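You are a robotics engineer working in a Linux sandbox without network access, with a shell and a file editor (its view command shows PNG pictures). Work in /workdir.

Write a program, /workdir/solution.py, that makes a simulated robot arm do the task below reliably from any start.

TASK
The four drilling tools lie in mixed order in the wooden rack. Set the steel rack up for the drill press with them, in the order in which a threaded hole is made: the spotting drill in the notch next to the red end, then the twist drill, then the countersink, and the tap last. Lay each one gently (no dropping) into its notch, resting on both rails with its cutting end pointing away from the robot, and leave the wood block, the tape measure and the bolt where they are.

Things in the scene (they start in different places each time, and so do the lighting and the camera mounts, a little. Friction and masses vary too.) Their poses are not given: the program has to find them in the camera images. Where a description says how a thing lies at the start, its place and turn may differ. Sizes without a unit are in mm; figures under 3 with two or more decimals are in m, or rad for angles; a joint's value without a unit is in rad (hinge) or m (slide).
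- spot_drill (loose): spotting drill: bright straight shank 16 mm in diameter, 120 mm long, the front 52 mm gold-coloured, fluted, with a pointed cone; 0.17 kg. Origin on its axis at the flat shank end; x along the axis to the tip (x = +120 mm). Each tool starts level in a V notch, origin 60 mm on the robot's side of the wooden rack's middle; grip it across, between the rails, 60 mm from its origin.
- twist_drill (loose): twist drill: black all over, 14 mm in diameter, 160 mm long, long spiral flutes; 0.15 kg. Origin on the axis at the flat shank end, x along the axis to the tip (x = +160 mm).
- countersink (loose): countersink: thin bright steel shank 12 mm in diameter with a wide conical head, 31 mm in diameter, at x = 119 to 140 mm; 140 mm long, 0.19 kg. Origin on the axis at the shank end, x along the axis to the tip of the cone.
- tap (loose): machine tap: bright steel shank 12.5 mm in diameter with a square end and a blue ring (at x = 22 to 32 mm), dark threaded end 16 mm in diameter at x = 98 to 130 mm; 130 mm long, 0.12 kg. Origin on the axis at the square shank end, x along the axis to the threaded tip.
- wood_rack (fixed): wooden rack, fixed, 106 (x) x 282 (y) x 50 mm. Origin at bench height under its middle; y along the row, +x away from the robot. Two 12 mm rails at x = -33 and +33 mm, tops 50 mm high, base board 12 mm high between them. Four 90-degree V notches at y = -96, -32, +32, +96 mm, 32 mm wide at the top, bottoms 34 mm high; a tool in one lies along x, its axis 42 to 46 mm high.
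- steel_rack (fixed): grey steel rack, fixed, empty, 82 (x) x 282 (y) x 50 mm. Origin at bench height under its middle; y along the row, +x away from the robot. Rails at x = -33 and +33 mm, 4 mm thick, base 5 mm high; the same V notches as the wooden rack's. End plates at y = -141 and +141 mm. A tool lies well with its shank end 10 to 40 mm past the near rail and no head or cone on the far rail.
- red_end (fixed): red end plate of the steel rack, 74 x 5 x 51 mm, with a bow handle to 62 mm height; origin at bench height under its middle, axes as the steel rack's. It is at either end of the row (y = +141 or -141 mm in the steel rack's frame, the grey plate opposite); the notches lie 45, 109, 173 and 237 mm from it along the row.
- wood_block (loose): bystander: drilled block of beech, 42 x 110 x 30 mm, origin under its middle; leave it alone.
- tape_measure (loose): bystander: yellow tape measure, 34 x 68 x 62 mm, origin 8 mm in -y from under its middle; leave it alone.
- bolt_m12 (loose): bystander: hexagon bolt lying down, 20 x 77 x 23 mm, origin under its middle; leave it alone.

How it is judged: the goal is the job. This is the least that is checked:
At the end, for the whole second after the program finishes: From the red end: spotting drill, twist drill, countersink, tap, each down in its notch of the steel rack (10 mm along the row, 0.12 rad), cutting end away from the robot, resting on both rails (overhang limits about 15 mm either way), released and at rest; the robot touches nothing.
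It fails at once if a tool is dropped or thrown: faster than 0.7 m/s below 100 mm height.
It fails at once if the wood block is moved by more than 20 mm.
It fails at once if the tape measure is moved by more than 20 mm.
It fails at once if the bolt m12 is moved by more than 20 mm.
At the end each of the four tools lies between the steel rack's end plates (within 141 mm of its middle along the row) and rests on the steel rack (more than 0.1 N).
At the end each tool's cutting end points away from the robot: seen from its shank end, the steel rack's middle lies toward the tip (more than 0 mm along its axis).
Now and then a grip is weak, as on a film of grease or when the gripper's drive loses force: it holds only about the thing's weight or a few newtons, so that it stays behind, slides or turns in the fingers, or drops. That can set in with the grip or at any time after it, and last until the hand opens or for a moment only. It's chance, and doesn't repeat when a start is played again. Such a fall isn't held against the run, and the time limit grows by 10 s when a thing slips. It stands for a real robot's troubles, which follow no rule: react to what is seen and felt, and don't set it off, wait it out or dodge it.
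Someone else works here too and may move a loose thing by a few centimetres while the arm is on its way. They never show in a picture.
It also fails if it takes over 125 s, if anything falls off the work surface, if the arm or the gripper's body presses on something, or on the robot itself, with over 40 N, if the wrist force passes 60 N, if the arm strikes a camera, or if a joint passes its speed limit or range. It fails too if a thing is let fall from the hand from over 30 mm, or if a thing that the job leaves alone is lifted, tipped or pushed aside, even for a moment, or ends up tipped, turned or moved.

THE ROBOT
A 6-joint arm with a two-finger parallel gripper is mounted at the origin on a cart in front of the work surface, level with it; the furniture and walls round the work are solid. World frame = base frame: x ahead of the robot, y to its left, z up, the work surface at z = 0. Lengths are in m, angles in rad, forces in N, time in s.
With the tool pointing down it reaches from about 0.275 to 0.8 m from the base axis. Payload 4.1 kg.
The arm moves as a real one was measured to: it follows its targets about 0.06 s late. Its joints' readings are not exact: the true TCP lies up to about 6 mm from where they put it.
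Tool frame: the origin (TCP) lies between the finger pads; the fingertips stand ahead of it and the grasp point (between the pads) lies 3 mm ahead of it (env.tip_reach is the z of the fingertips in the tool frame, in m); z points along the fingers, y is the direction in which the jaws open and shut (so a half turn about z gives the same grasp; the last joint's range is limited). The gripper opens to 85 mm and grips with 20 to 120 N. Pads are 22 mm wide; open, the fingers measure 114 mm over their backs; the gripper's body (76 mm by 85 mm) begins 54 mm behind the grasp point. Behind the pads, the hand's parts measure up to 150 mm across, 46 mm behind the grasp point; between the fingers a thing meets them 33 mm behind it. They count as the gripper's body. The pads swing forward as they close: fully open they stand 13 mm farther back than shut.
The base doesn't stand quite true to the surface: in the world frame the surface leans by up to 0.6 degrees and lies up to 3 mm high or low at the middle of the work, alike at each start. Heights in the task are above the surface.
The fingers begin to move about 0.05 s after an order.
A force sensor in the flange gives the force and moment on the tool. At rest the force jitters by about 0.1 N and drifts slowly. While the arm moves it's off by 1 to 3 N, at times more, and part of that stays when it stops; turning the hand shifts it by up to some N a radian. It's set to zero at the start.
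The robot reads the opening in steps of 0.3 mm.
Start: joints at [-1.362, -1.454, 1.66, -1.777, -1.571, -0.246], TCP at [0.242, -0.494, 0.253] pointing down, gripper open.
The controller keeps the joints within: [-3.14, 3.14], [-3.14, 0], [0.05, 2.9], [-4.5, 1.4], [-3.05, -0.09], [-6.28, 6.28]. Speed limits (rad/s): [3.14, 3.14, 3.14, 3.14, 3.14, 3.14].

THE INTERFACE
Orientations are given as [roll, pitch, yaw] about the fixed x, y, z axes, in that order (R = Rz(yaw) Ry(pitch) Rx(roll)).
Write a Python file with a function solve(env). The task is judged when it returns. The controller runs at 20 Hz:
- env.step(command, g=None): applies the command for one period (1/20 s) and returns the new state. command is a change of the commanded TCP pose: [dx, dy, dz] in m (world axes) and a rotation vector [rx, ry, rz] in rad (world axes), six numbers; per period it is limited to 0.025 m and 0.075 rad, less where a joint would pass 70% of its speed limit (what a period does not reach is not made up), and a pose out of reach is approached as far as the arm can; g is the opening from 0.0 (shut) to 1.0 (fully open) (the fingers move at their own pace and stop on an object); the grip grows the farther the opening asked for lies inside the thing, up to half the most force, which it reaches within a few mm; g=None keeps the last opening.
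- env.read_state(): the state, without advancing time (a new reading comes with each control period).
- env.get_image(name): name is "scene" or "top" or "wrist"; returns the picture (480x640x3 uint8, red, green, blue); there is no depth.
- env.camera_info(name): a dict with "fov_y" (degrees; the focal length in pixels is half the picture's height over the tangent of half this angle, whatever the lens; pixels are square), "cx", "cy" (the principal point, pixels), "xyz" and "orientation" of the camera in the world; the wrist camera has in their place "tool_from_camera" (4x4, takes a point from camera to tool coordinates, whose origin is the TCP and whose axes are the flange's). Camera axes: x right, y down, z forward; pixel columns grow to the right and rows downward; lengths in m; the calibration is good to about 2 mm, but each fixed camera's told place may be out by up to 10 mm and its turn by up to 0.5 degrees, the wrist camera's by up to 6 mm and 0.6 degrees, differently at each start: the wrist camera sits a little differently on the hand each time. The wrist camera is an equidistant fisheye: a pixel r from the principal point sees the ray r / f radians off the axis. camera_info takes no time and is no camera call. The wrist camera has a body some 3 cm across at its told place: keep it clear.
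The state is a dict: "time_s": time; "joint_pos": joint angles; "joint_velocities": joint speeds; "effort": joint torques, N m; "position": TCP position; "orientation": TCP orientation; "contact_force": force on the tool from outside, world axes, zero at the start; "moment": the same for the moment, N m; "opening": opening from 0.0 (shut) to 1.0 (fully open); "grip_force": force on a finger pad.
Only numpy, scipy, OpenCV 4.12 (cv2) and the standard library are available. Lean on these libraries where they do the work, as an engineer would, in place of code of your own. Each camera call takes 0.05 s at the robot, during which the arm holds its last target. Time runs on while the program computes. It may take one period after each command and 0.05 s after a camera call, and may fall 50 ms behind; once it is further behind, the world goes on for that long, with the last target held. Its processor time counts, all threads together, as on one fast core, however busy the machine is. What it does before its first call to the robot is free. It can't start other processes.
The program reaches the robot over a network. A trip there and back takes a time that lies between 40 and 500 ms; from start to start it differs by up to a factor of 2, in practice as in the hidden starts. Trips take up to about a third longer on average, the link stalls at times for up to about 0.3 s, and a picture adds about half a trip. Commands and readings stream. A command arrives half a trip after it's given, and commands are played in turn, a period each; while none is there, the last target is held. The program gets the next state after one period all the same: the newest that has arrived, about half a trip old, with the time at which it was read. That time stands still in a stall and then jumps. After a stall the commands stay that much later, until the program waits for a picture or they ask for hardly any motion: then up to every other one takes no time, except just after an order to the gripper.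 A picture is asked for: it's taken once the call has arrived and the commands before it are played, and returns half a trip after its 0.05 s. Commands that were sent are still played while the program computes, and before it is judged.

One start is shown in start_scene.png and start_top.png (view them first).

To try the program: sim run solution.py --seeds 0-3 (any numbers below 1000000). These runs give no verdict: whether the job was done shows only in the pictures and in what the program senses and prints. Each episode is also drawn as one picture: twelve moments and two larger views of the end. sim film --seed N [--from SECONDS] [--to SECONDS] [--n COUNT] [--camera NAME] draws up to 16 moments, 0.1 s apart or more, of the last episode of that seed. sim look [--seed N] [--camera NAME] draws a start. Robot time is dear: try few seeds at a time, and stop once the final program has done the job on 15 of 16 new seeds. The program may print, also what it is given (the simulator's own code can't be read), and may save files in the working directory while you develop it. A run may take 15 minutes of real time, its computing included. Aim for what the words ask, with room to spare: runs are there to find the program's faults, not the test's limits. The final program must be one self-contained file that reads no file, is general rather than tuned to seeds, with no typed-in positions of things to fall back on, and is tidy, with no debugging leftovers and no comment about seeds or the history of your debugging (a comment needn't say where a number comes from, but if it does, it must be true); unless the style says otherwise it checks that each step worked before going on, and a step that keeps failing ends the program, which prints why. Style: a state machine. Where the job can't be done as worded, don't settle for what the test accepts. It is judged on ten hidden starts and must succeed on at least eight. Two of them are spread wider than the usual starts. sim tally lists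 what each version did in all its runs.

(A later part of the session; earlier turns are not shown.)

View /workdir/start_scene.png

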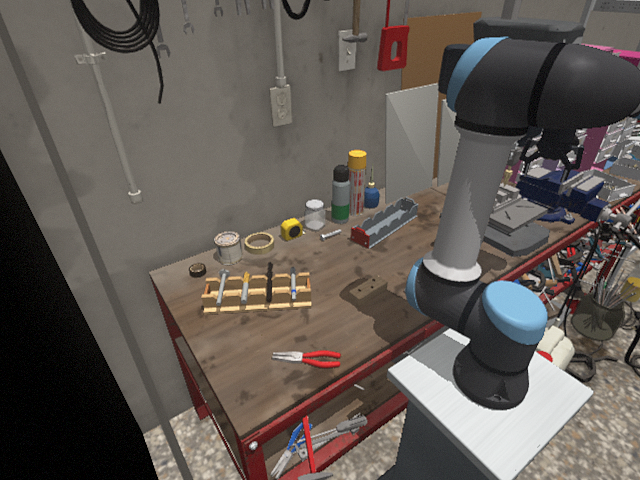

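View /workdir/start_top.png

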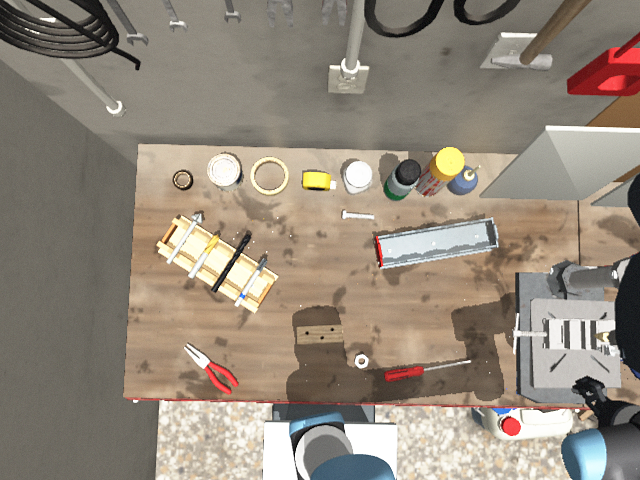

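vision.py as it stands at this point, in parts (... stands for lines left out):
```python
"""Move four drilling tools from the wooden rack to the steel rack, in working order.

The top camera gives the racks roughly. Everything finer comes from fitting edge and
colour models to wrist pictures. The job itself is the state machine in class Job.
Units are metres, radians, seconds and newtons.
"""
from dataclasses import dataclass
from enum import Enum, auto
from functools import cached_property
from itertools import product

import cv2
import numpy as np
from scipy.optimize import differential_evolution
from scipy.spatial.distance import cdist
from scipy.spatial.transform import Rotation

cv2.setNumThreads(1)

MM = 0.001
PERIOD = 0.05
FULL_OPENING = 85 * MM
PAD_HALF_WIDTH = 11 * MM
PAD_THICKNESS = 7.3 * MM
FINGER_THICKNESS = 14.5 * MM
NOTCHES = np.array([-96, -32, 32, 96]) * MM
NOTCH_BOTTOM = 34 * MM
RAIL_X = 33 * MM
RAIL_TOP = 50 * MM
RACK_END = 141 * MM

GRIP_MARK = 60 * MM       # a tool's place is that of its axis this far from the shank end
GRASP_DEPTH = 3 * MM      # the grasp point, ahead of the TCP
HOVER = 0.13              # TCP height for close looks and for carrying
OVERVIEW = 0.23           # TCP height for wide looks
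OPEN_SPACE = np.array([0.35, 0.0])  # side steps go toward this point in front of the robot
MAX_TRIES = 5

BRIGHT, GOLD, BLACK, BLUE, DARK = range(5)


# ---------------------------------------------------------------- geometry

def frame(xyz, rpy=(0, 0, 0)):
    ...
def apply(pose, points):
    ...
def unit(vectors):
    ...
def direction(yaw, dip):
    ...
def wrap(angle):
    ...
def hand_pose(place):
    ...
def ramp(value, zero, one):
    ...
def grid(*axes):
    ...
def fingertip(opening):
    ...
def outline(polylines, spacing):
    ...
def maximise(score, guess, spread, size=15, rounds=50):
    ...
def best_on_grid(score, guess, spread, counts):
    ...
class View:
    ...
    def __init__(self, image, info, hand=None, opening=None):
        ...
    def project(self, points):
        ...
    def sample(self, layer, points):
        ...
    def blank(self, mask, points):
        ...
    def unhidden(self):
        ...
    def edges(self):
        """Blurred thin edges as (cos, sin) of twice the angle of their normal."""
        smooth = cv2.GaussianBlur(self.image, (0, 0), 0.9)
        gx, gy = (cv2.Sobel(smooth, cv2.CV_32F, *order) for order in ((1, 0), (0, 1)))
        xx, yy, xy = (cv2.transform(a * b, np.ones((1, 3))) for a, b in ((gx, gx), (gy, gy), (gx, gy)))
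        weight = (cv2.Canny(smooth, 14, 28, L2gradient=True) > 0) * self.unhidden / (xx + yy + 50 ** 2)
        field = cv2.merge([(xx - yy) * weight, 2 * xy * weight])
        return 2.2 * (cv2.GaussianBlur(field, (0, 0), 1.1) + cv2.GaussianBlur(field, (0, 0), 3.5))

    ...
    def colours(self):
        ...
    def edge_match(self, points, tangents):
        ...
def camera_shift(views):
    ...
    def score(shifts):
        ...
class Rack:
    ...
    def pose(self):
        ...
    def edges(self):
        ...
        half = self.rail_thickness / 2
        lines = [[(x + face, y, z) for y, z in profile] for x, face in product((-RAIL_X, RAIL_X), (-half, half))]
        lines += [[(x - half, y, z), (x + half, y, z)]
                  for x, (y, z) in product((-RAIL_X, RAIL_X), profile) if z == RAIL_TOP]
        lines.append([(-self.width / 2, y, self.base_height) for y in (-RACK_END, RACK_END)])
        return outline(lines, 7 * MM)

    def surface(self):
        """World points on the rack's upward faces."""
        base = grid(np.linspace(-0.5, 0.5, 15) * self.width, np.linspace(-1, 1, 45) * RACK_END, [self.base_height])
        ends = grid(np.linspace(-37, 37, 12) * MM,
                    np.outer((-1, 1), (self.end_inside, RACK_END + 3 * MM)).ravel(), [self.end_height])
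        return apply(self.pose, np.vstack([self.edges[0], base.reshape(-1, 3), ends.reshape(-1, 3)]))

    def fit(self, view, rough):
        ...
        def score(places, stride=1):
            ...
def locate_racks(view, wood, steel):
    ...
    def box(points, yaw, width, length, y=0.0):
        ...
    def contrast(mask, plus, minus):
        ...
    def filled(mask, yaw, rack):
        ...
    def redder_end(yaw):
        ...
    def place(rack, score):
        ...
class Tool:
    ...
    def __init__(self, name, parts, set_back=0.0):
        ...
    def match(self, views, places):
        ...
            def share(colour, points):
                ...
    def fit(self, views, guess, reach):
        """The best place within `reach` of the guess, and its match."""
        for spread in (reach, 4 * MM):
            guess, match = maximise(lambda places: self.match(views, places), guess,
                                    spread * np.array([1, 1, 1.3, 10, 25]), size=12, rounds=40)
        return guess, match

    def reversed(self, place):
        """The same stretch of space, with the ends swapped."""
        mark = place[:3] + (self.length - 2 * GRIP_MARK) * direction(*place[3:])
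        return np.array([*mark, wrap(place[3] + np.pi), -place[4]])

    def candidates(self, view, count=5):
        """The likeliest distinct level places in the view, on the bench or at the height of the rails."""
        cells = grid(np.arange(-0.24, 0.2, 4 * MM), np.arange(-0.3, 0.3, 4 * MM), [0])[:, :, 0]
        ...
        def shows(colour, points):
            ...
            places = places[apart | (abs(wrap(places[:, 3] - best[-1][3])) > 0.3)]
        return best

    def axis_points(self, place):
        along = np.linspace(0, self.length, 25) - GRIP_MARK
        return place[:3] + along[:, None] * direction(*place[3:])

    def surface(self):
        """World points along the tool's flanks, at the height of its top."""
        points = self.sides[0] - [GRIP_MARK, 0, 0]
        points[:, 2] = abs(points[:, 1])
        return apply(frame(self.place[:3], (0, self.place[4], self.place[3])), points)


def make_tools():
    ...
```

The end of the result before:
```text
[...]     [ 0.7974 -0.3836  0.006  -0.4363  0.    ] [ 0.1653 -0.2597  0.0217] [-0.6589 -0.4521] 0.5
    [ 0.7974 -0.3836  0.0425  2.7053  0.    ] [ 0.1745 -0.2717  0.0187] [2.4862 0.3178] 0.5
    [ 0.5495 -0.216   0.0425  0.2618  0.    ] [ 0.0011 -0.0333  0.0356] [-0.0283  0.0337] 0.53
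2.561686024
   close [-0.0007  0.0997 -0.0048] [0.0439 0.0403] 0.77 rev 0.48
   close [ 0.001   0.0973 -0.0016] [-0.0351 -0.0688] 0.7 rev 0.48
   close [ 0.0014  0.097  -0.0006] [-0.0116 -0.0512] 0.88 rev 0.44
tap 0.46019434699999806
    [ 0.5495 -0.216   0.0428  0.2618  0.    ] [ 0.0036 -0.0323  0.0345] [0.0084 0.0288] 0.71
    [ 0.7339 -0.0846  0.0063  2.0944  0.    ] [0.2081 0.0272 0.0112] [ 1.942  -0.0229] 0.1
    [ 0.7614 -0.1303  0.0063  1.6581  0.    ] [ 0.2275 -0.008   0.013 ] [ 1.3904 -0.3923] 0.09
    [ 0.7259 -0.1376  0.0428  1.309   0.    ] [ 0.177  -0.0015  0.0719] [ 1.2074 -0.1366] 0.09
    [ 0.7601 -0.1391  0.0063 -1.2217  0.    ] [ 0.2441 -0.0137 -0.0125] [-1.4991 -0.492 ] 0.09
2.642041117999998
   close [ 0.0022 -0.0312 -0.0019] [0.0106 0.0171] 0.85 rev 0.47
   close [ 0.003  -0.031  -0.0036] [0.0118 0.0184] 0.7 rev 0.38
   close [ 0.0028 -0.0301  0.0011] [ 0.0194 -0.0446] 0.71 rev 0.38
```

```bash
cd /workdir; sed -n '1,/^O=/p' t6.py > t7.py; cat >> t7.py <<'E'
TT=make_tools(); ys=[.032,-.096,.096,-.032]; pair=[6,5,7,5]
for T,y,a in zip(TT,ys,pair):
    p=np.array([*apply(wood.pose,[0,y,T.rest_height]),wood.place[3],0])
    print(T.name,T.match(V[a:a+2],p[None]))
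    for k in range(3):
        q,m=T.fit(V[a:a+2],p+np.random.randn(5)*.002,.008); print('   close',apply(np.linalg.inv(wood.pose),q[:3])-[0,0,T.rest_height],q[3:]-[wood.place[3],0],round(m,3))
    for k in (a,a+1): draw_tool(O[k],V[k],T,q)
cv2.imwrite('m.png',np.vstack([cv2.resize(O[k][165:405,40:640],None,fx=2.2,fy=2.2,interpolation=cv2.INTER_CUBIC) for k in(5,7,8)]))
e=np.linalg.norm(V[7].edges,axis=2); cv2.imwrite('m2.png',cv2.resize(np.clip(e*200,0,255).astype(np.uint8)[165:405,40:640],None,fx=2.2,fy=2.2))
E
python3 t7.py
```

View /workdir/m.png

View /workdir/m2.png

```text
[0.0032 0.002  0.0029] 0.8707361221313477
1 [ 0.532  -0.192   0.      0.2793] [0.552  0.216  0.     0.2094]
True [ 0.5631  0.2291 -0.0044  0.2213] True [ 0.5404 -0.1846 -0.0054  0.2932] 1.8443935650000003
spotting drill [0.7806]
   close [ 0.0041  0.0333 -0.0027] [0.0048 0.0152] 0.844
   close [ 0.0042  0.0334 -0.0029] [0.0031 0.016 ] 0.844
   close [ 0.0008  0.0332 -0.0022] [-0.0043 -0.0247] 0.838
twist drill [0.6465]
   close [-0.0009 -0.0954 -0.0016] [ 0.     -0.0208] 0.785
   close [-0.0006 -0.0953 -0.0016] [ 0.0016 -0.0179] 0.785
   close [-0.0005 -0.0953 -0.0018] [ 0.0006 -0.0175] 0.786
countersink [0.7644]
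   close [ 0.0015  0.0971 -0.0007] [-0.012  -0.0489] 0.877
   close [ 0.0013  0.0971 -0.0006] [-0.0111 -0.0512] 0.878
   close [ 0.0014  0.097  -0.0005] [-0.0122 -0.049 ] 0.877
tap [0.7276]
   close [ 0.0021 -0.0311 -0.0019] [0.012  0.0179] 0.846
   close [ 0.0021 -0.0312 -0.0016] [0.0103 0.0122] 0.846
   close [ 0.002  -0.0312 -0.0017] [0.011  0.0178] 0.845
```

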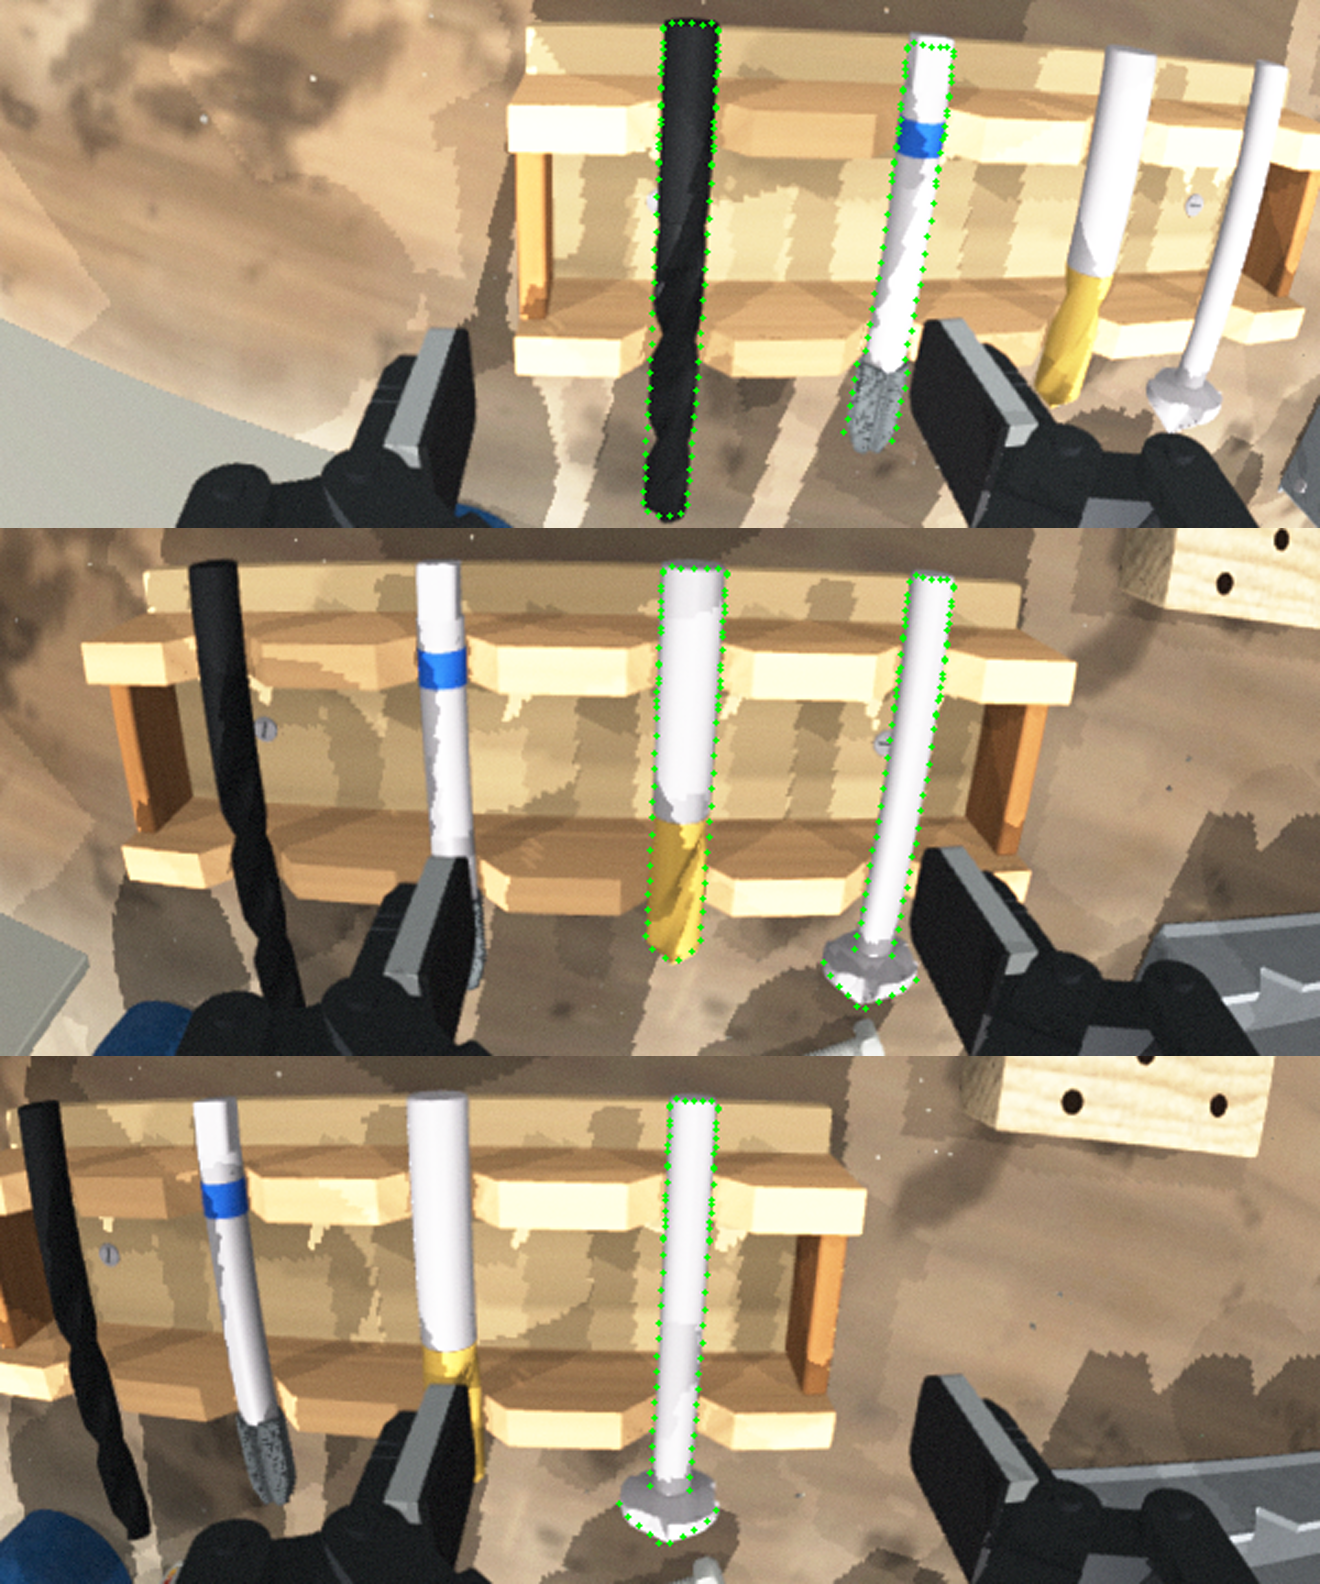

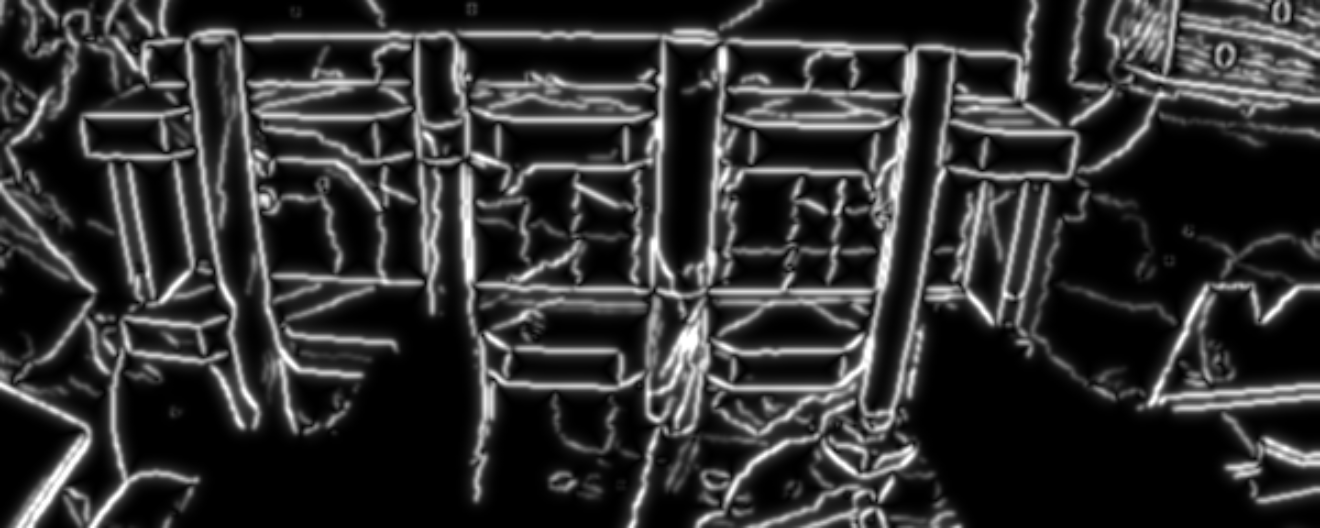

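```bash
cd /workdir; python3 - <<'E'
s=open('vision.py').read()
s=s.replace('''        weight = (cv2.Canny(smooth, 14, 28, L2gradient=True) > 0) * self.unhidden / (xx + yy + 50 ** 2)
''','''        # Edges count alike, except faint ones and the halos beside strong ones.
        scale = np.maximum(xx + yy, 0.4 * cv2.dilate(xx + yy, np.ones((7, 7)))) + 50 ** 2
        weight = (cv2.Canny(smooth, 14, 28, L2gradient=True) > 0) * self.unhidden / scale
''')
s=s.replace("from scipy.optimize import differential_evolution","from scipy.optimize import differential_evolution, linear_sum_assignment")
s=s.replace('''    def reversed(self, place):
        """The same stretch of space, with the ends swapped."""
        mark''','''    def fit_in_hand(self, view, guess):
        """The grip (grip mark's x and z in the tool frame, dip relative to the hand), and its match."""
        def score(grips):
            x, z, dip = grips.T
            marks = apply(view.hand, np.stack([x, 0 * x, z], -1))
            axes = np.stack([-np.cos(dip), 0 * x, np.sin(dip)], -1) @ view.hand[:3, :3].T
            places = np.column_stack([marks, np.arctan2(axes[:, 1], axes[:, 0]), -np.arcsin(axes[:, 2])])
            return self.match([view], places)

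        near = maximise(score, guess, [4 * MM, 4 * MM, 0.08])
        slipped = best_on_grid(score, guess + [0, 6 * MM, 0], [45 * MM, 15 * MM, 1.2], (19, 7, 25))
        far = maximise(score, slipped, [10 * MM, 10 * MM, 0.25])
        return far if far[1] > near[1] + 0.04 else near

    def shank_first(self, views, place):
        """Swap the ends of a tool that is one colour and one width, if its wavy flutes come first."""
        if any(colour != BLACK for colour, _, _ in self.patches):
            return place
        pose = frame(place[:3], (0, place[4], place[3]))
        waviness = np.zeros(2)
        for view, (end, start) in product(views, enumerate((6 * MM, self.length - 56 * MM))):
            strip = grid(start - GRIP_MARK + np.arange(50) * MM, np.linspace(-10, 10, 41) * MM, [0])[:, :, 0]
            visible = view.sample(view.unhidden, apply(pose, strip)).min(axis=1) > 0.9
            widths = view.sample(view.colours[BLACK], apply(pose, strip))[visible].sum(axis=1)
            if len(widths) > 20:
                waviness[end] += np.ptp(np.percentile(widths, (5, 75)))
        if waviness[0] <= waviness[1]:
            return place
        mark''')
s=s.replace('''    def surface(self):
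        """World points on the rack's''','''    def seat(self, tool, y, x=0.0):
        """The place of a tool that lies in the notch at y, with its grip mark at x."""
        return np.array([*apply(self.pose, (x, y, tool.rest_height)), self.place[3], 0])

    def local(self, place):
        return apply(np.linalg.inv(self.pose), place[:3])

    def notch_of(self, tool):
        """The y of the notch that the tool lies in, level and pointing away from the robot, or None."""
        x, y, z = self.local(tool.place)
        notch = NOTCHES[abs(NOTCHES - y).argmin()]
        errors = x, y - notch, z - tool.rest_height, wrap(tool.place[3] - self.place[3]), tool.place[4]
        return notch if np.all(np.abs(errors) < (40 * MM, 5 * MM, 6 * MM, 0.07, 0.1)) else None

    def surface(self):
        """World points on the rack's''')
open('vision.py','w').write(s)
E
cat > control.py <<'E'


# ---------------------------------------------------------------- grasp planning

def clutter(views, around, known):
    """Points over whatever stands on the bench near a place, other than the known point clouds."""
    offsets = np.arange(-0.13, 0.13, 4 * MM)
    cells = grid(around[0] + offsets, around[1] + offsets, [15 * MM])[:, :, 0]
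    taken = np.ones(cells.shape[:2], bool)
    for view in views:
        unexplained = view.unhidden.copy()
        for points in known:
            view.blank(unexplained, points)
        r, g, b = cv2.split(view.sample(cv2.blur(view.image, (3, 3)), cells).astype(np.float32))
        bench = (r - b > 0.05 * (r + b)) & (g - b > 0.25 * (r - b)) & (g - b < 0.68 * (r - b))
        taken &= ~bench & (view.sample(cv2.erode(unexplained, np.ones((13, 13))), cells) > 0.9)
    taken = cv2.morphologyEx(taken.astype(np.uint8), cv2.MORPH_OPEN, np.ones((3, 3))) > 0
    return cells[taken] + [0, 0, 15 * MM]


def finger_clearance(place, opening, points):
    """Distance from the points to the space that the fingers sweep on their way down to a place."""
    x, y, z = apply(np.linalg.inv(hand_pose(place)), points).T
    tip = fingertip(0)
    tiers = ((PAD_HALF_WIDTH, PAD_THICKNESS, tip), (PAD_HALF_WIDTH, FINGER_THICKNESS, tip - 8 * MM),
             (18 * MM, 30 * MM, tip - 36 * MM))
    gaps = [np.stack([abs(x) - half_width, abs(y) - opening / 2 - thickness, z - depth])
            for half_width, thickness, depth in tiers]
    return min(gap.max(axis=0).min(initial=1.0) for gap in gaps)


def plan_grasp(tool, obstacles, doubtful, bench_height):
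    """The grasp with most room for the fingers: (hand place, opening, grip), or None if none is clear.

    It is at the grip mark if possible, else where the fingers will still miss the steel rack's rails.
    """
    yaw, dip = tool.place[3], np.clip(tool.place[4], -0.35, 0.35)
    axis, down = direction(*tool.place[3:]), direction(yaw, dip + np.pi / 2)
    obstacles = obstacles[np.linalg.norm(obstacles - tool.place[:3], axis=1) < 0.13]
    options = []
    for along, depth, slack in product((0, -7, 7, -14, 14, -20, 20, -49, 47), (3, 8, 12, 14.5, 17), (22, 14, 8)):
        place = np.array([*(tool.place[:3] + (along * axis - depth * down) * MM), yaw, dip])
        lowest = place[2] - fingertip(0) * np.cos(dip) - PAD_HALF_WIDTH * abs(np.sin(dip))
        if lowest < bench_height + 1.5 * MM and depth < 17:
            continue
        opening = 2 * tool.radius + slack * MM
        room, maybe_room = (finger_clearance(place, opening, points) / MM for points in (obstacles, doubtful))
        merit = min(room, 5) + 0.5 * np.clip(maybe_room, -8, 6) - 0.06 * abs(along) - 0.2 * depth + 0.1 * slack
        if room > -1:
            x, _, z = apply(np.linalg.inv(hand_pose(place)), tool.place[:3])
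            options.append((merit, (place, opening, np.array([x, z, tool.place[4] - dip]))))
    return max(options, key=lambda option: option[0])[1] if options else None


# ---------------------------------------------------------------- arm

class Arm:
    """Moves the hand between places (x, y, z, yaw, dip), works the gripper and takes wrist pictures."""

    def __init__(self, env):
        self.env = env
        self.camera = dict(env.camera_info("wrist"))
        self.state = env.read_state()
        self.target = np.array([*self.state["position"], wrap(self.state["orientation"][2] + np.pi), 0])

    @property
    def opening(self):
        return self.state["opening"] * FULL_OPENING

    def step(self, target=None, opening=None):
        target = self.target if target is None else target
        turn = Rotation.from_matrix(hand_pose(target)[:3, :3] @ hand_pose(self.target)[:3, :3].T).as_rotvec()
        self.state = self.env.step([*(target - self.target)[:3], *turn],
                                   None if opening is None else opening / FULL_OPENING)
        self.target = target

    def settle(self):
        """Wait until the arm is reported at rest on its target."""
        for _ in range(25):
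            self.step()
            arrived = np.linalg.norm(self.state["position"] - self.target[:3]) < 1 * MM
            if arrived and np.abs(self.state["joint_velocities"]).max() < 0.01:
                return

    def force(self):
        """The mean force on the hand over a short rest."""
        readings = []
        for _ in range(2):
            self.step()
            readings.append(self.state["contact_force"])
        return np.mean(readings, axis=0)

    def move(self, goal, speed=0.4, acceleration=1.5, going=lambda: True):
        """Move smoothly along a line. Brakes and returns False once `going` no longer holds."""
        start, change = self.target, np.array(goal, float) - self.target
        change[3] = wrap(goal[3] - 0.7) + 0.7 - start[3]  # keeps the last joint within its range
        distance, angle = np.linalg.norm(change[:3]), np.linalg.norm(change[3:])
        rate = 1 / max(distance / speed, angle / 1.2, PERIOD)
        gain = 1 / max(distance / acceleration, angle / 5, PERIOD ** 2)
        rate = min(rate, np.sqrt(gain))
        times = np.arange(PERIOD / 2, 1 / rate + rate / gain + PERIOD / 2, PERIOD)
        shares = np.minimum(rate, gain * np.minimum(times, times[::-1]))
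        for share in shares / shares.sum():
            if not going():
                for fade in (0.75, 0.5, 0.25):
                    self.step(self.target + change * share * fade)
                return False
            self.step(self.target + change * share)
        return True

    def rise(self, height, **options):
        return self.move([*self.target[:2], max(height, self.target[2]), *self.target[3:]], **options)

    def probe(self, goal, speed, limit, rest_force):
        """Creep to a position, and only while readings keep coming. True if the force stopped it first."""
        stale = 0
        while np.linalg.norm(self.state["contact_force"] - rest_force) < limit:
            to_go = goal - self.target[:3]
            if np.linalg.norm(to_go) < 1e-6:
                self.settle()
                return np.linalg.norm(self.state["contact_force"] - rest_force) >= limit
            stride = unit(to_go) * min(np.linalg.norm(to_go), speed * PERIOD) * (stale == 0)
            before = self.state["time_s"]
            self.step(self.target + [*stride, 0, 0])
            stale = stale + 1 if self.state["time_s"] == before else 0
        return True

    def jaws(self, opening):
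        """Order an opening and wait until the fingers reach it or stop on something."""
        self.step(opening=opening)
        closing = opening < self.opening
        for _ in range(30):
            before = self.state
            self.step()
            stopped = self.state["time_s"] > before["time_s"] and self.state["opening"] == before["opening"]
            if abs(self.opening - opening) < 1 * MM or (closing and stopped and self.state["grip_force"] > 0):
                return

    def look(self):
        self.settle()
        image = self.env.get_image("wrist")
        self.state = self.env.read_state()
        return View(image, self.camera, frame(self.state["position"], self.state["orientation"]), self.opening)

    def look_twice(self, place, height):
        """Two pictures of a place for depth, the second from straight above it."""
        above = np.array([*place[:2], height, place[3], 0])
        aside = 0.4 * height * direction(place[3] + np.pi / 2, 0)
        aside *= np.copysign(1, aside[:2] @ (OPEN_SPACE - above[:2]))
        views = []
        for goal in (above + [*aside, 0, 0], above):
            self.move(goal)
            views.append(self.look())
        return views


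# ---------------------------------------------------------------- the job

class State(Enum):
    LOCATE_RACKS = auto()
    MEASURE_RACKS = auto()
    IDENTIFY = auto()
    CHOOSE = auto()
    SEARCH = auto()
    SIGHT = auto()
    GRASP = auto()
    LIFT = auto()
    PUT_BACK = auto()
    CARRY = auto()
    LAY = auto()
    RELEASE = auto()
    VERIFY = auto()
    INSPECT = auto()
    DONE = auto()


class GiveUp(Exception):
    pass


class Job:
    """The state machine. Each state is the method of its name, which returns the next state."""

    def __init__(self, env):
        self.env, self.arm = env, Arm(env)
        self.wood = Rack("wooden rack", 106 * MM, 12 * MM, 12 * MM, end_height=44 * MM, end_inside=128 * MM)
        self.steel = Rack("steel rack", 82 * MM, 4 * MM, 5 * MM, end_height=62 * MM, end_inside=138 * MM)
        self.tools = make_tools()
        self.tool = None        # the tool being worked on
        self.grasp_place = None
        self.approach_opening = None
        self.grip = None        # how the tool sits in the hand; see Tool.fit_in_hand
        self.last_seen = None   # where a search begins
        self.failures = Counter()

    def run(self):
        state = State.LOCATE_RACKS
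        while state is not State.DONE:
            state = getattr(self, state.name.lower())()

    def retry(self, reason, state):
        """Note a failed step and go to the state that deals with it, unless it keeps failing."""
        self.failures[reason] += 1
        if self.failures[reason] >= MAX_TRIES:
            raise GiveUp(f"{reason} ({MAX_TRIES} times)")
        print(f"{self.arm.state['time_s']:.1f} s: {reason}; going to {state.name}")
        return state

    def lost(self, reason):
        self.last_seen, self.tool.place = self.arm.target, None
        return self.retry(f"the {self.tool.name} {reason}", State.SEARCH)

    def others(self, tool):
        return [other for other in self.tools if other is not tool and other.place is not None]

    def holding(self):
        return self.arm.opening > self.tool.radius

    def is_laid(self, tool):
        return (self.steel.notch_of(tool) == tool.notch
                and abs(self.steel.local(tool.place)[0] + tool.set_back) < 9 * MM)

    def track(self, tool, views, reach):
        """Update a tool's place from views of where it should be. False if it isn't there."""
        place, match = tool.fit(views, tool.place, reach)
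        if match > SEEN:
            tool.place = place
        return match > SEEN

    def touch_down(self, place):
        """Lower the held tool from just above a place until it is felt to rest on something."""
        self.arm.move(place + [0, 0, 4 * MM, 0, 0], speed=0.06, acceleration=0.4)
        self.arm.settle()
        self.arm.probe(place[:3] - [0, 0, 5 * MM], 8 * MM, 1.5, self.arm.force())

    # States

    def locate_racks(self):
        view = View(self.env.get_image("top"), self.env.camera_info("top"))
        red_end = locate_racks(view, self.wood, self.steel)
        if not red_end:
            return self.retry("the racks don't show in the top picture", State.LOCATE_RACKS)
        for tool, notch in zip(self.tools, -red_end * NOTCHES):
            tool.notch = notch
        # Sideways first: the drill press stands ahead of the start pose.
        self.arm.move([0.3, -0.25, *self.arm.target[2:] - [0, 0.7, 0]])
        return State.MEASURE_RACKS

    def measure_racks(self):
        """Calibrate the wrist camera on the fingers, then measure both racks with it."""
        told = self.env.camera_info("wrist")
        views = {}
        for rack in (self.steel, self.wood):
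            self.arm.move([*apply(rack.pose, (-0.02, 0, 0))[:2], OVERVIEW, rack.place[3], 0])
            views[rack] = self.arm.look()
        shift, match = camera_shift([View(view.image, told, view.hand) for view in views.values()])
        if match < 0.4:
            return self.retry("the finger pads don't show in the wrist pictures", State.MEASURE_RACKS)
        self.arm.camera["tool_from_camera"] = frame(shift) @ told["tool_from_camera"]
        for rack, view in views.items():
            if not rack.fit(View(view.image, self.arm.camera, view.hand, view.opening), rough=True):
                return self.retry(f"the {rack.name} doesn't match its picture", State.LOCATE_RACKS)
        return State.IDENTIFY

    def identify(self):
        """Decide which tool lies in which notch of the wooden rack."""
        self.arm.move([*apply(self.wood.pose, (0.01, 0, 0))[:2], 0.18, self.wood.place[3], 0])
        view = self.arm.look()
        self.wood.fit(view, rough=False)
        seats = [np.array([self.wood.seat(tool, y) for y in NOTCHES]) for tool in self.tools]
        matches = np.array([tool.match([view], places) for tool, places in zip(self.tools, seats)])
        for i, j in zip(*linear_sum_assignment(matches, maximize=True)):
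            self.tools[i].place = seats[i][j] if matches[i, j] > 0.7 * SEEN else None
        self.last_seen = self.arm.target
        return State.CHOOSE

    def choose(self):
        """Take the first tool still to be laid whose notch no other tool is in the way of."""
        if any(tool.place is None for tool in self.tools):
            return State.SEARCH
        waiting = [tool for tool in self.tools if not self.is_laid(tool)]
        if not waiting:
            return State.INSPECT
        for tool in sorted(waiting, key=lambda tool: self.wood.notch_of(tool) is not None):
            seat = tool.axis_points(self.steel.seat(tool, tool.notch))
            if all(cdist(seat, other.axis_points(other.place)).min() > 30 * MM for other in self.others(tool)):
                self.tool = tool
                return State.SIGHT
        raise GiveUp("tools lie in one another's notches")

    def search(self):
        """Look for missing tools: first where they were last seen, then all over the work area."""
        self.arm.rise(HOVER)
        self.arm.step(opening=FULL_OPENING)
        first = np.clip(self.last_seen[:2], (0.33, -0.26), (0.56, 0.36))
        stations = sorted(grid((0.36, 0.56), (-0.2, 0.05, 0.3)).reshape(-1, 2), key=lambda p: np.linalg.norm(p - first))
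        for station in (first, *stations):
            views = self.arm.look_twice([*station, 0, 0], OVERVIEW)
            for tool in self.tools:
                if tool.place is None:
                    self.spot(tool, views)
            if all(tool.place is not None for tool in self.tools):
                return State.CHOOSE
        raise GiveUp("can't find the " + " or the ".join(tool.name for tool in self.tools if tool.place is None))

    def spot(self, tool, views):
        """Set the tool's place if it shows anywhere in the views where no other tool is."""
        fits = [tool.fit(views, guess, 20 * MM) for guess in tool.candidates(views[-1])]
        for place, match in sorted(fits, key=lambda fit: -fit[1]):
            apart = (np.median(cdist(tool.axis_points(place), other.axis_points(other.place)).min(axis=1)) > 9 * MM
                     for other in self.others(tool))
            if match > SEEN and all(apart):
                tool.place = tool.shank_first(views, place)
                return

    def sight(self):
        """Measure the tool from close above, as it may have moved, and plan the grasp."""
        tool = self.tool
        self.arm.step(opening=LOOK_OPENING)
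        views = self.arm.look_twice(tool.place, HOVER)
        racks = (self.wood, self.steel)
        for rack in racks:
            if np.all(abs(rack.local(tool.place)[:2]) < (0.05, RACK_END)):
                rack.fit(views[-1], rough=False)
        if not self.track(tool, views, 15 * MM):
            return self.lost("isn't where it was")
        for rack in racks:
            if (notch := rack.notch_of(tool)) is not None:
                tool.place = rack.seat(tool, notch, rack.local(tool.place)[0])
                break
        else:
            tool.place = tool.shank_first(views, tool.place)
        known = [thing.surface() for thing in (*racks, *self.others(tool))]
        doubtful = clutter(views, tool.place, [*known, tool.surface()])
        nearest = min(racks, key=lambda rack: np.linalg.norm(rack.local(tool.place)))
        plan = plan_grasp(tool, np.vstack(known), doubtful, nearest.place[2])
        if plan is None:
            return self.retry(f"there is no room to grip the {tool.name}", State.SIGHT)
        self.grasp_place, self.approach_opening, self.grip = plan
        return State.GRASP

    def grasp(self):
        arm, place = self.arm, self.grasp_place
        back = np.array([*direction(place[3], place[4] - np.pi / 2), 0, 0])
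        arm.step(opening=self.approach_opening)
        arm.move(place + back * (HOVER - 0.02 - place[2]))
        arm.move(place + back * (fingertip(0) - self.grip[1] + self.tool.radius + 4 * MM), speed=0.2)
        arm.settle()
        rest_force = arm.force()
        if (arm.probe((place + back * 5 * MM)[:3], 0.05, 5, rest_force)
                or arm.probe(place[:3], 0.015, 4, rest_force)):
            short_by = (arm.state["position"] - place[:3]) @ back[:3]
            if short_by > 5 * MM:
                arm.rise(HOVER)
                return self.retry(f"the fingers met something above the {self.tool.name}", State.SIGHT)
            arm.move(place + back * (short_by + 2 * MM))
            self.grip[1] += short_by + 2 * MM
        self.grasp_place = arm.target
        arm.jaws(0.0)
        if not self.holding() or arm.opening > 2 * self.tool.radius + 5 * MM:
            return self.retry(f"the fingers didn't close on the {self.tool.name}", State.RELEASE)
        return State.LIFT

    def lift(self):
        """Raise the tool a little and see whether it came along as it was gripped."""
        self.arm.rise(self.grasp_place[2] + 12 * MM, acceleration=0.4)
        grip, _ = self.tool.fit_in_hand(self.arm.look(), self.grip)
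        if not self.holding():
            return self.retry(f"the {self.tool.name} stayed behind", State.RELEASE)
        if np.any(abs(grip - self.grip) > (10 * MM, 6 * MM, 0.15)) or self.arm.state["grip_force"] < FIRM_GRIP:
            return self.retry(f"the {self.tool.name} is slipping", State.PUT_BACK)
        self.grip = grip
        return State.CARRY

    def put_back(self):
        self.arm.probe(self.grasp_place[:3], 0.015, 3, self.arm.force())
        return State.RELEASE

    def laying_place(self):
        """The hand's place that puts the tool, gripped as it is, in its notch with the pads off the rails."""
        x, z, slant = self.grip
        place = self.steel.seat(self.tool, self.tool.notch, -self.tool.set_back)
        place[4] = np.clip(-slant, -0.5, 0.5) if abs(slant) > 0.08 else 0
        place[:3] -= hand_pose(place)[:3, :3] @ (x, 0, z)
        pads = self.steel.local(apply(hand_pose(place), (0, 0, 12 * MM)))[0]
        free = [np.clip(pads, low * MM, high * MM) for low, high in ((-16, 16), (-99, -49), (49, 99))]
        place[:3] += (min(free, key=lambda x: abs(x - pads)) - pads) * direction(place[3], 0)
        place[2] += RAIL_X * abs(np.tan(np.clip(slant + place[4], -0.6, 0.6)))
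        return place

    def carry(self):
        arm, above = self.arm, self.laying_place()
        above[2] = HOVER
        gently = dict(speed=0.25, acceleration=0.8, going=self.holding)
        if arm.rise(HOVER, **gently) and arm.move(above, **gently):
            view = arm.look()
            if self.holding():
                self.steel.fit(view, rough=False)
                self.grip, _ = self.tool.fit_in_hand(view, self.grip)
                return State.LAY
        return self.lost("fell from the hand")

    def lay(self):
        """Stop over the notch to see how the tool sits in the hand, then lower it onto the rails."""
        arm = self.arm
        arm.move(self.laying_place() + [0, 0, 25 * MM, 0, 0], speed=0.15, acceleration=0.8, going=self.holding)
        view = arm.look()
        if not self.holding():
            return self.lost("fell from the hand")
        before, (self.grip, _) = self.grip, self.tool.fit_in_hand(view, self.grip)
        if np.any(abs(self.grip - before) > (6 * MM, 6 * MM, 0.15)):
            arm.move(self.laying_place() + [0, 0, 20 * MM, 0, 0], speed=0.1, acceleration=0.5)
        self.touch_down(self.laying_place())
        self.tool.place = self.steel.seat(self.tool, self.tool.notch, -self.tool.set_back)
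        return State.RELEASE

    def release(self):
        self.arm.jaws(max(self.arm.opening, min(self.approach_opening, 2 * self.tool.radius + 14 * MM)))
        self.arm.rise(HOVER, speed=0.25)
        return State.VERIFY

    def verify(self):
        """See where the tool that was just let go has come to rest."""
        self.arm.step(opening=LOOK_OPENING)
        meant_to_be_laid = self.is_laid(self.tool)
        if not self.track(self.tool, self.arm.look_twice(self.tool.place, HOVER), 12 * MM):
            return self.lost("isn't where it was let go")
        if meant_to_be_laid and not self.is_laid(self.tool):
            return self.retry(f"the {self.tool.name} doesn't lie well in its notch", State.CHOOSE)
        return State.CHOOSE

    def inspect(self):
        """A last look at the whole rack, since a tool may have been disturbed after it was laid."""
        self.arm.step(opening=FULL_OPENING)
        views = self.arm.look_twice(self.steel.place, 0.18)
        self.steel.fit(views[-1], rough=False)
        for tool in self.tools:
            if not self.track(tool, views, 10 * MM):
                self.last_seen, tool.place = tool.place, None
        if all(tool.place is not None and self.is_laid(tool) for tool in self.tools):
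            return State.DONE
        return self.retry("the last look found a tool out of place", State.CHOOSE)


def solve(env):
    try:
        Job(env).run()
        print("Done: the four tools lie in the steel rack in working order.")
    except GiveUp as reason:
        print(f"Stopped: {reason}.")
E
cat vision.py control.py > solution.py
sed -i 's/^from dataclasses/from collections import Counter\nfrom dataclasses/; s/^MAX_TRIES = 5/LOOK_OPENING = 65 * MM\nFIRM_GRIP = 15            # pad force below which a grip counts as weak\nSEEN = 0.5                # least match at which a tool counts as seen\nMAX_TRIES = 4/; /^GRASP_DEPTH/d' solution.py
sed -i 's/from vision/from solution/' draw.py
cat > tail.py <<'E'


import pickle
np.set_printoptions(precision=3,suppress=True,linewidth=200)
REC={'views':[],'log':[],'ev':[]}
VERB=globals().get('VERB',1)
def _p(*a):
    REC['ev'].append(' '.join(map(str,a)))
def _wrap(cls,name,post):
    f=getattr(cls,name)
    def g(self,*a,**k):
        r=f(self,*a,**k); post(self,r,*a,**k); return r
    setattr(cls,name,g)
def _look(s,v):
    v.idx=len(REC['views']); REC['views'].append((v.image,dict(s.camera),v.hand,v.opening,REC.get('st'),s.state['time_s']))
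_wrap(Arm,'look',_look)
_wrap(Arm,'step',lambda s,r,*a,**k:REC['log'].append((REC.get('st'),s.target.copy(),s.state)))
_wrap(Arm,'probe',lambda s,r,goal,sp,lim,rf,**k:_p('    probe',r,'left',round((s.state['position'][2]-goal[2])*1000,1),'F',s.state['contact_force']-rf))
_wrap(Arm,'jaws',lambda s,r,o:_p('    jaws',round(s.opening*1000,1),round(s.state['grip_force'],1),'F',s.state['contact_force']))
_wrap(Rack,'fit',lambda s,r,v,rough:_p('    rack',s.name,r,s.place*[1000,1000,1000,1]))
def _fit(s,r,views,guess,reach):
    REC.setdefault('fits',[]).append((s.name,[v.idx for v in views],r[0],r[1],np.array(guess)))
    _p('    fit',s.name,[v.idx for v in views],r[0]*[1000,1000,1000,1,1],'d',(r[0]-guess)*[1000,1000,1000,1,1],round(r[1],2))
_wrap(Tool,'fit',_fit)
def _ih(s,r,v,g):
    REC.setdefault('ih',[]).append((s.name,v.idx,r[0],r[1],np.array(g))); _p('    inhand',v.idx,r[0]*[1000,1000,1],round(r[1],2))
_wrap(Tool,'fit_in_hand',_ih)
def _st(name):
    f=getattr(Job,name)
    def g(self):
        REC['st']=name; _p(round(self.arm.state['time_s'],1),name,self.tool.name if self.tool else ''); return f(self)
    setattr(Job,name,g)
for _s in State:
    if _s is not State.DONE: _st(_s.name.lower())
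_wrap(Job,'retry',lambda s,r,why,st:_p('!!',why))
_solve=solve
def solve(env):
    key='%d'%(abs(env.camera_info('top')['xyz'][0])*1e7%1e5)
    try: _solve(env)
    finally:
        print('key',key); pickle.dump(REC,open(f'data/r{key}.pkl','wb')); open(f'data/r{key}.txt','w').write('\n'.join(REC['ev'])+'\n')
E
cat solution.py tail.py > dev.py; sim run dev.py --seeds 0; cat data/r*.txt
```

```text
seed 0: ran (65.13 s, 3.66 s of it while the program computed)
  peaks (forces smoothed over 0.04 s; joint_speed as a share of its limit): {'wrist_N': 10.46, 'joint_speed': 0.55}
  printed:
    38.1 s: the countersink is slipping; going to PUT_BACK
    46.5 s: the countersink is slipping; going to PUT_BACK
    55.0 s: the countersink is slipping; going to PUT_BACK
    Stopped: the countersink is slipping (4 times).
    key 93473
seed 0 drawn, picture: /workdir/pics/film_5_0.png
1 run
0.0 locate_racks 
1.2 measure_racks 
    rack steel rack True [ 576.078 -198.973   -7.312    0.194]
    rack wooden rack True [549.838 182.504  -4.585  -0.332]
4.4 identify 
    rack wooden rack True [549.781 182.481  -4.743  -0.331]
5.7 choose 
5.7 sight spotting drill
    rack wooden rack True [549.103 182.192  -4.759  -0.33 ]
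    fit spotting drill [3, 4] [518.573  91.85   38.168  -0.335  -0.025] d [-0.032  0.166 -2.402 -0.004 -0.025] 0.72
7.5 grasp spotting drill
    probe False left -0.2 F [0.01  0.079 0.229]
    probe False left -0.0 F [-0.139 -0.675  0.522]
    jaws 14.2 58.3 F [ 3.89  -6.137  2.477]
10.1 lift spotting drill
    inhand 5 [3.163 6.996 0.009] 0.46
10.8 carry spotting drill
    rack steel rack True [ 575.605 -197.946   -6.784    0.194]
    inhand 6 [ 3.561  6.965 -0.004] 0.37
13.0 lay spotting drill
    inhand 7 [-0.102  7.045 -0.003] 0.31
    probe True left 2.3 F [-1.188  3.691  4.288]
16.0 release spotting drill
    jaws 23.3 0.0 F [ 3.802 -7.73  -0.114]
16.7 verify spotting drill
    fit spotting drill [8, 9] [ 556.559 -103.925   37.858    0.193   -0.016] d [-0.503 -0.171 -0.673 -0.001 -0.016] 0.57
18.2 choose spotting drill
18.2 sight twist drill
    rack wooden rack True [549.585 182.752  -4.616  -0.331]
    fit twist drill [10, 11] [559.503 213.169  38.685  -0.33   -0.03 ] d [-0.67   0.422 -0.472  0.001 -0.03 ] 0.9
20.4 grasp twist drill
    probe False left -0.2 F [-0.248 -0.416 -0.041]
    probe False left -0.1 F [ 0.035 -0.388 -0.568]
    jaws 12.1 58.3 F [ 3.218 -7.751  1.212]
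23.1 lift twist drill
    inhand 12 [-1.215  6.963 -0.013] 0.35
23.7 carry twist drill
    rack steel rack True [ 575.473 -198.636   -7.104    0.195]
    inhand 13 [ 0.201  5.286 -0.049] 0.35
26.7 lay twist drill
    inhand 14 [ 0.982  6.35  -0.018] 0.34
    probe True left 2.7 F [-1.149  2.545  4.175]
29.8 release twist drill
    jaws 27.7 0.0 F [ 3.965 -7.682  0.13 ]
30.6 verify twist drill
    fit twist drill [15, 16] [ 569.701 -166.663   37.02     0.195   -0.032] d [ 1.403  0.772  0.224 -0.    -0.032] 0.65
32.3 choose twist drill
32.3 sight countersink
    rack wooden rack True [549.686 182.87   -4.415  -0.331]
    fit countersink [17, 18] [581.085 273.493  37.559  -0.344  -0.052] d [ 0.129  0.215 -0.183 -0.013 -0.052] 0.84
34.8 grasp countersink
    probe False left -0.2 F [0.663 0.351 0.053]
    probe False left -0.1 F [ 0.973  0.125 -0.607]
    jaws 10.1 58.4 F [ 3.404 -7.681  1.707]
37.4 lift countersink
    inhand 19 [ 3.905 12.438  0.159] 0.4
!! the countersink is slipping
38.1 put_back countersink
    probe True left 0.2 F [0.203 2.964 5.015]
39.2 release countersink
    jaws 25.6 0.0 F [  1.991 -10.38    0.282]
40.0 verify countersink
    fit countersink [20, 21] [581.233 273.538  37.492  -0.341  -0.051] d [ 0.118 -0.041 -0.579 -0.01  -0.051] 0.85
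41.6 choose countersink
41.6 sight countersink
    rack wooden rack True [549.646 182.932  -4.172  -0.331]
    fit countersink [22, 23] [581.357 273.403  37.356  -0.345  -0.05 ] d [ 0.124 -0.136 -0.136 -0.004  0.002] 0.84
43.2 grasp countersink
    probe False left -0.2 F [0.487 0.094 0.071]
    probe False left -0.1 F [-0.411 -0.437 -0.08 ]
    jaws 10.1 58.4 F [ 2.574 -8.104  1.017]
45.8 lift countersink
    inhand 24 [ 3.005 12.549  0.17 ] 0.41
!! the countersink is slipping
46.5 put_back countersink
    probe True left 0.2 F [0.671 2.551 4.869]
47.6 release countersink
    jaws 25.6 0.0 F [  2.441 -10.204   0.255]
48.4 verify countersink
    fit countersink [25, 26] [581.174 273.474  37.633  -0.341  -0.055] d [-0.226 -0.056 -0.68  -0.011 -0.055] 0.84
49.9 choose countersink
49.9 sight countersink
    rack wooden rack True [549.628 182.974  -4.193  -0.331]
    fit countersink [27, 28] [581.136 273.401  37.636  -0.344  -0.045] d [-0.038 -0.073  0.003 -0.002  0.01 ] 0.82
51.8 grasp countersink
    probe False left -0.2 F [-0.276  0.029 -0.002]
    probe False left -0.1 F [-0.12   0.098  0.173]
    jaws 10.1 58.4 F [ 2.728 -7.937  1.289]
54.4 lift countersink
    inhand 29 [ 2.781 12.625  0.171] 0.4
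!! the countersink is slipping
55.0 put_back countersink
    probe True left 0.2 F [0.478 1.484 4.198]
56.2 release countersink
    jaws 25.6 0.0 F [  1.964 -10.737  -0.046]
57.0 verify countersink
    fit countersink [30, 31] [580.834 273.535  38.095  -0.343  -0.058] d [-0.381 -0.095 -0.197 -0.012 -0.058] 0.84
58.5 choose countersink
58.5 sight countersink
    rack wooden rack True [549.736 182.959  -4.398  -0.331]
    fit countersink [32, 33] [581.095 273.387  37.502  -0.346  -0.048] d [ 0.261 -0.148 -0.593 -0.003  0.01 ] 0.82
60.1 grasp countersink
    probe False left -0.1 F [0.307 0.065 0.187]
    probe False left 0.0 F [-0.434 -0.399 -0.148]
    jaws 10.1 58.4 F [ 2.911 -7.857  1.098]
62.9 lift countersink
    inhand 34 [ 2.842 12.322  0.172] 0.41
```

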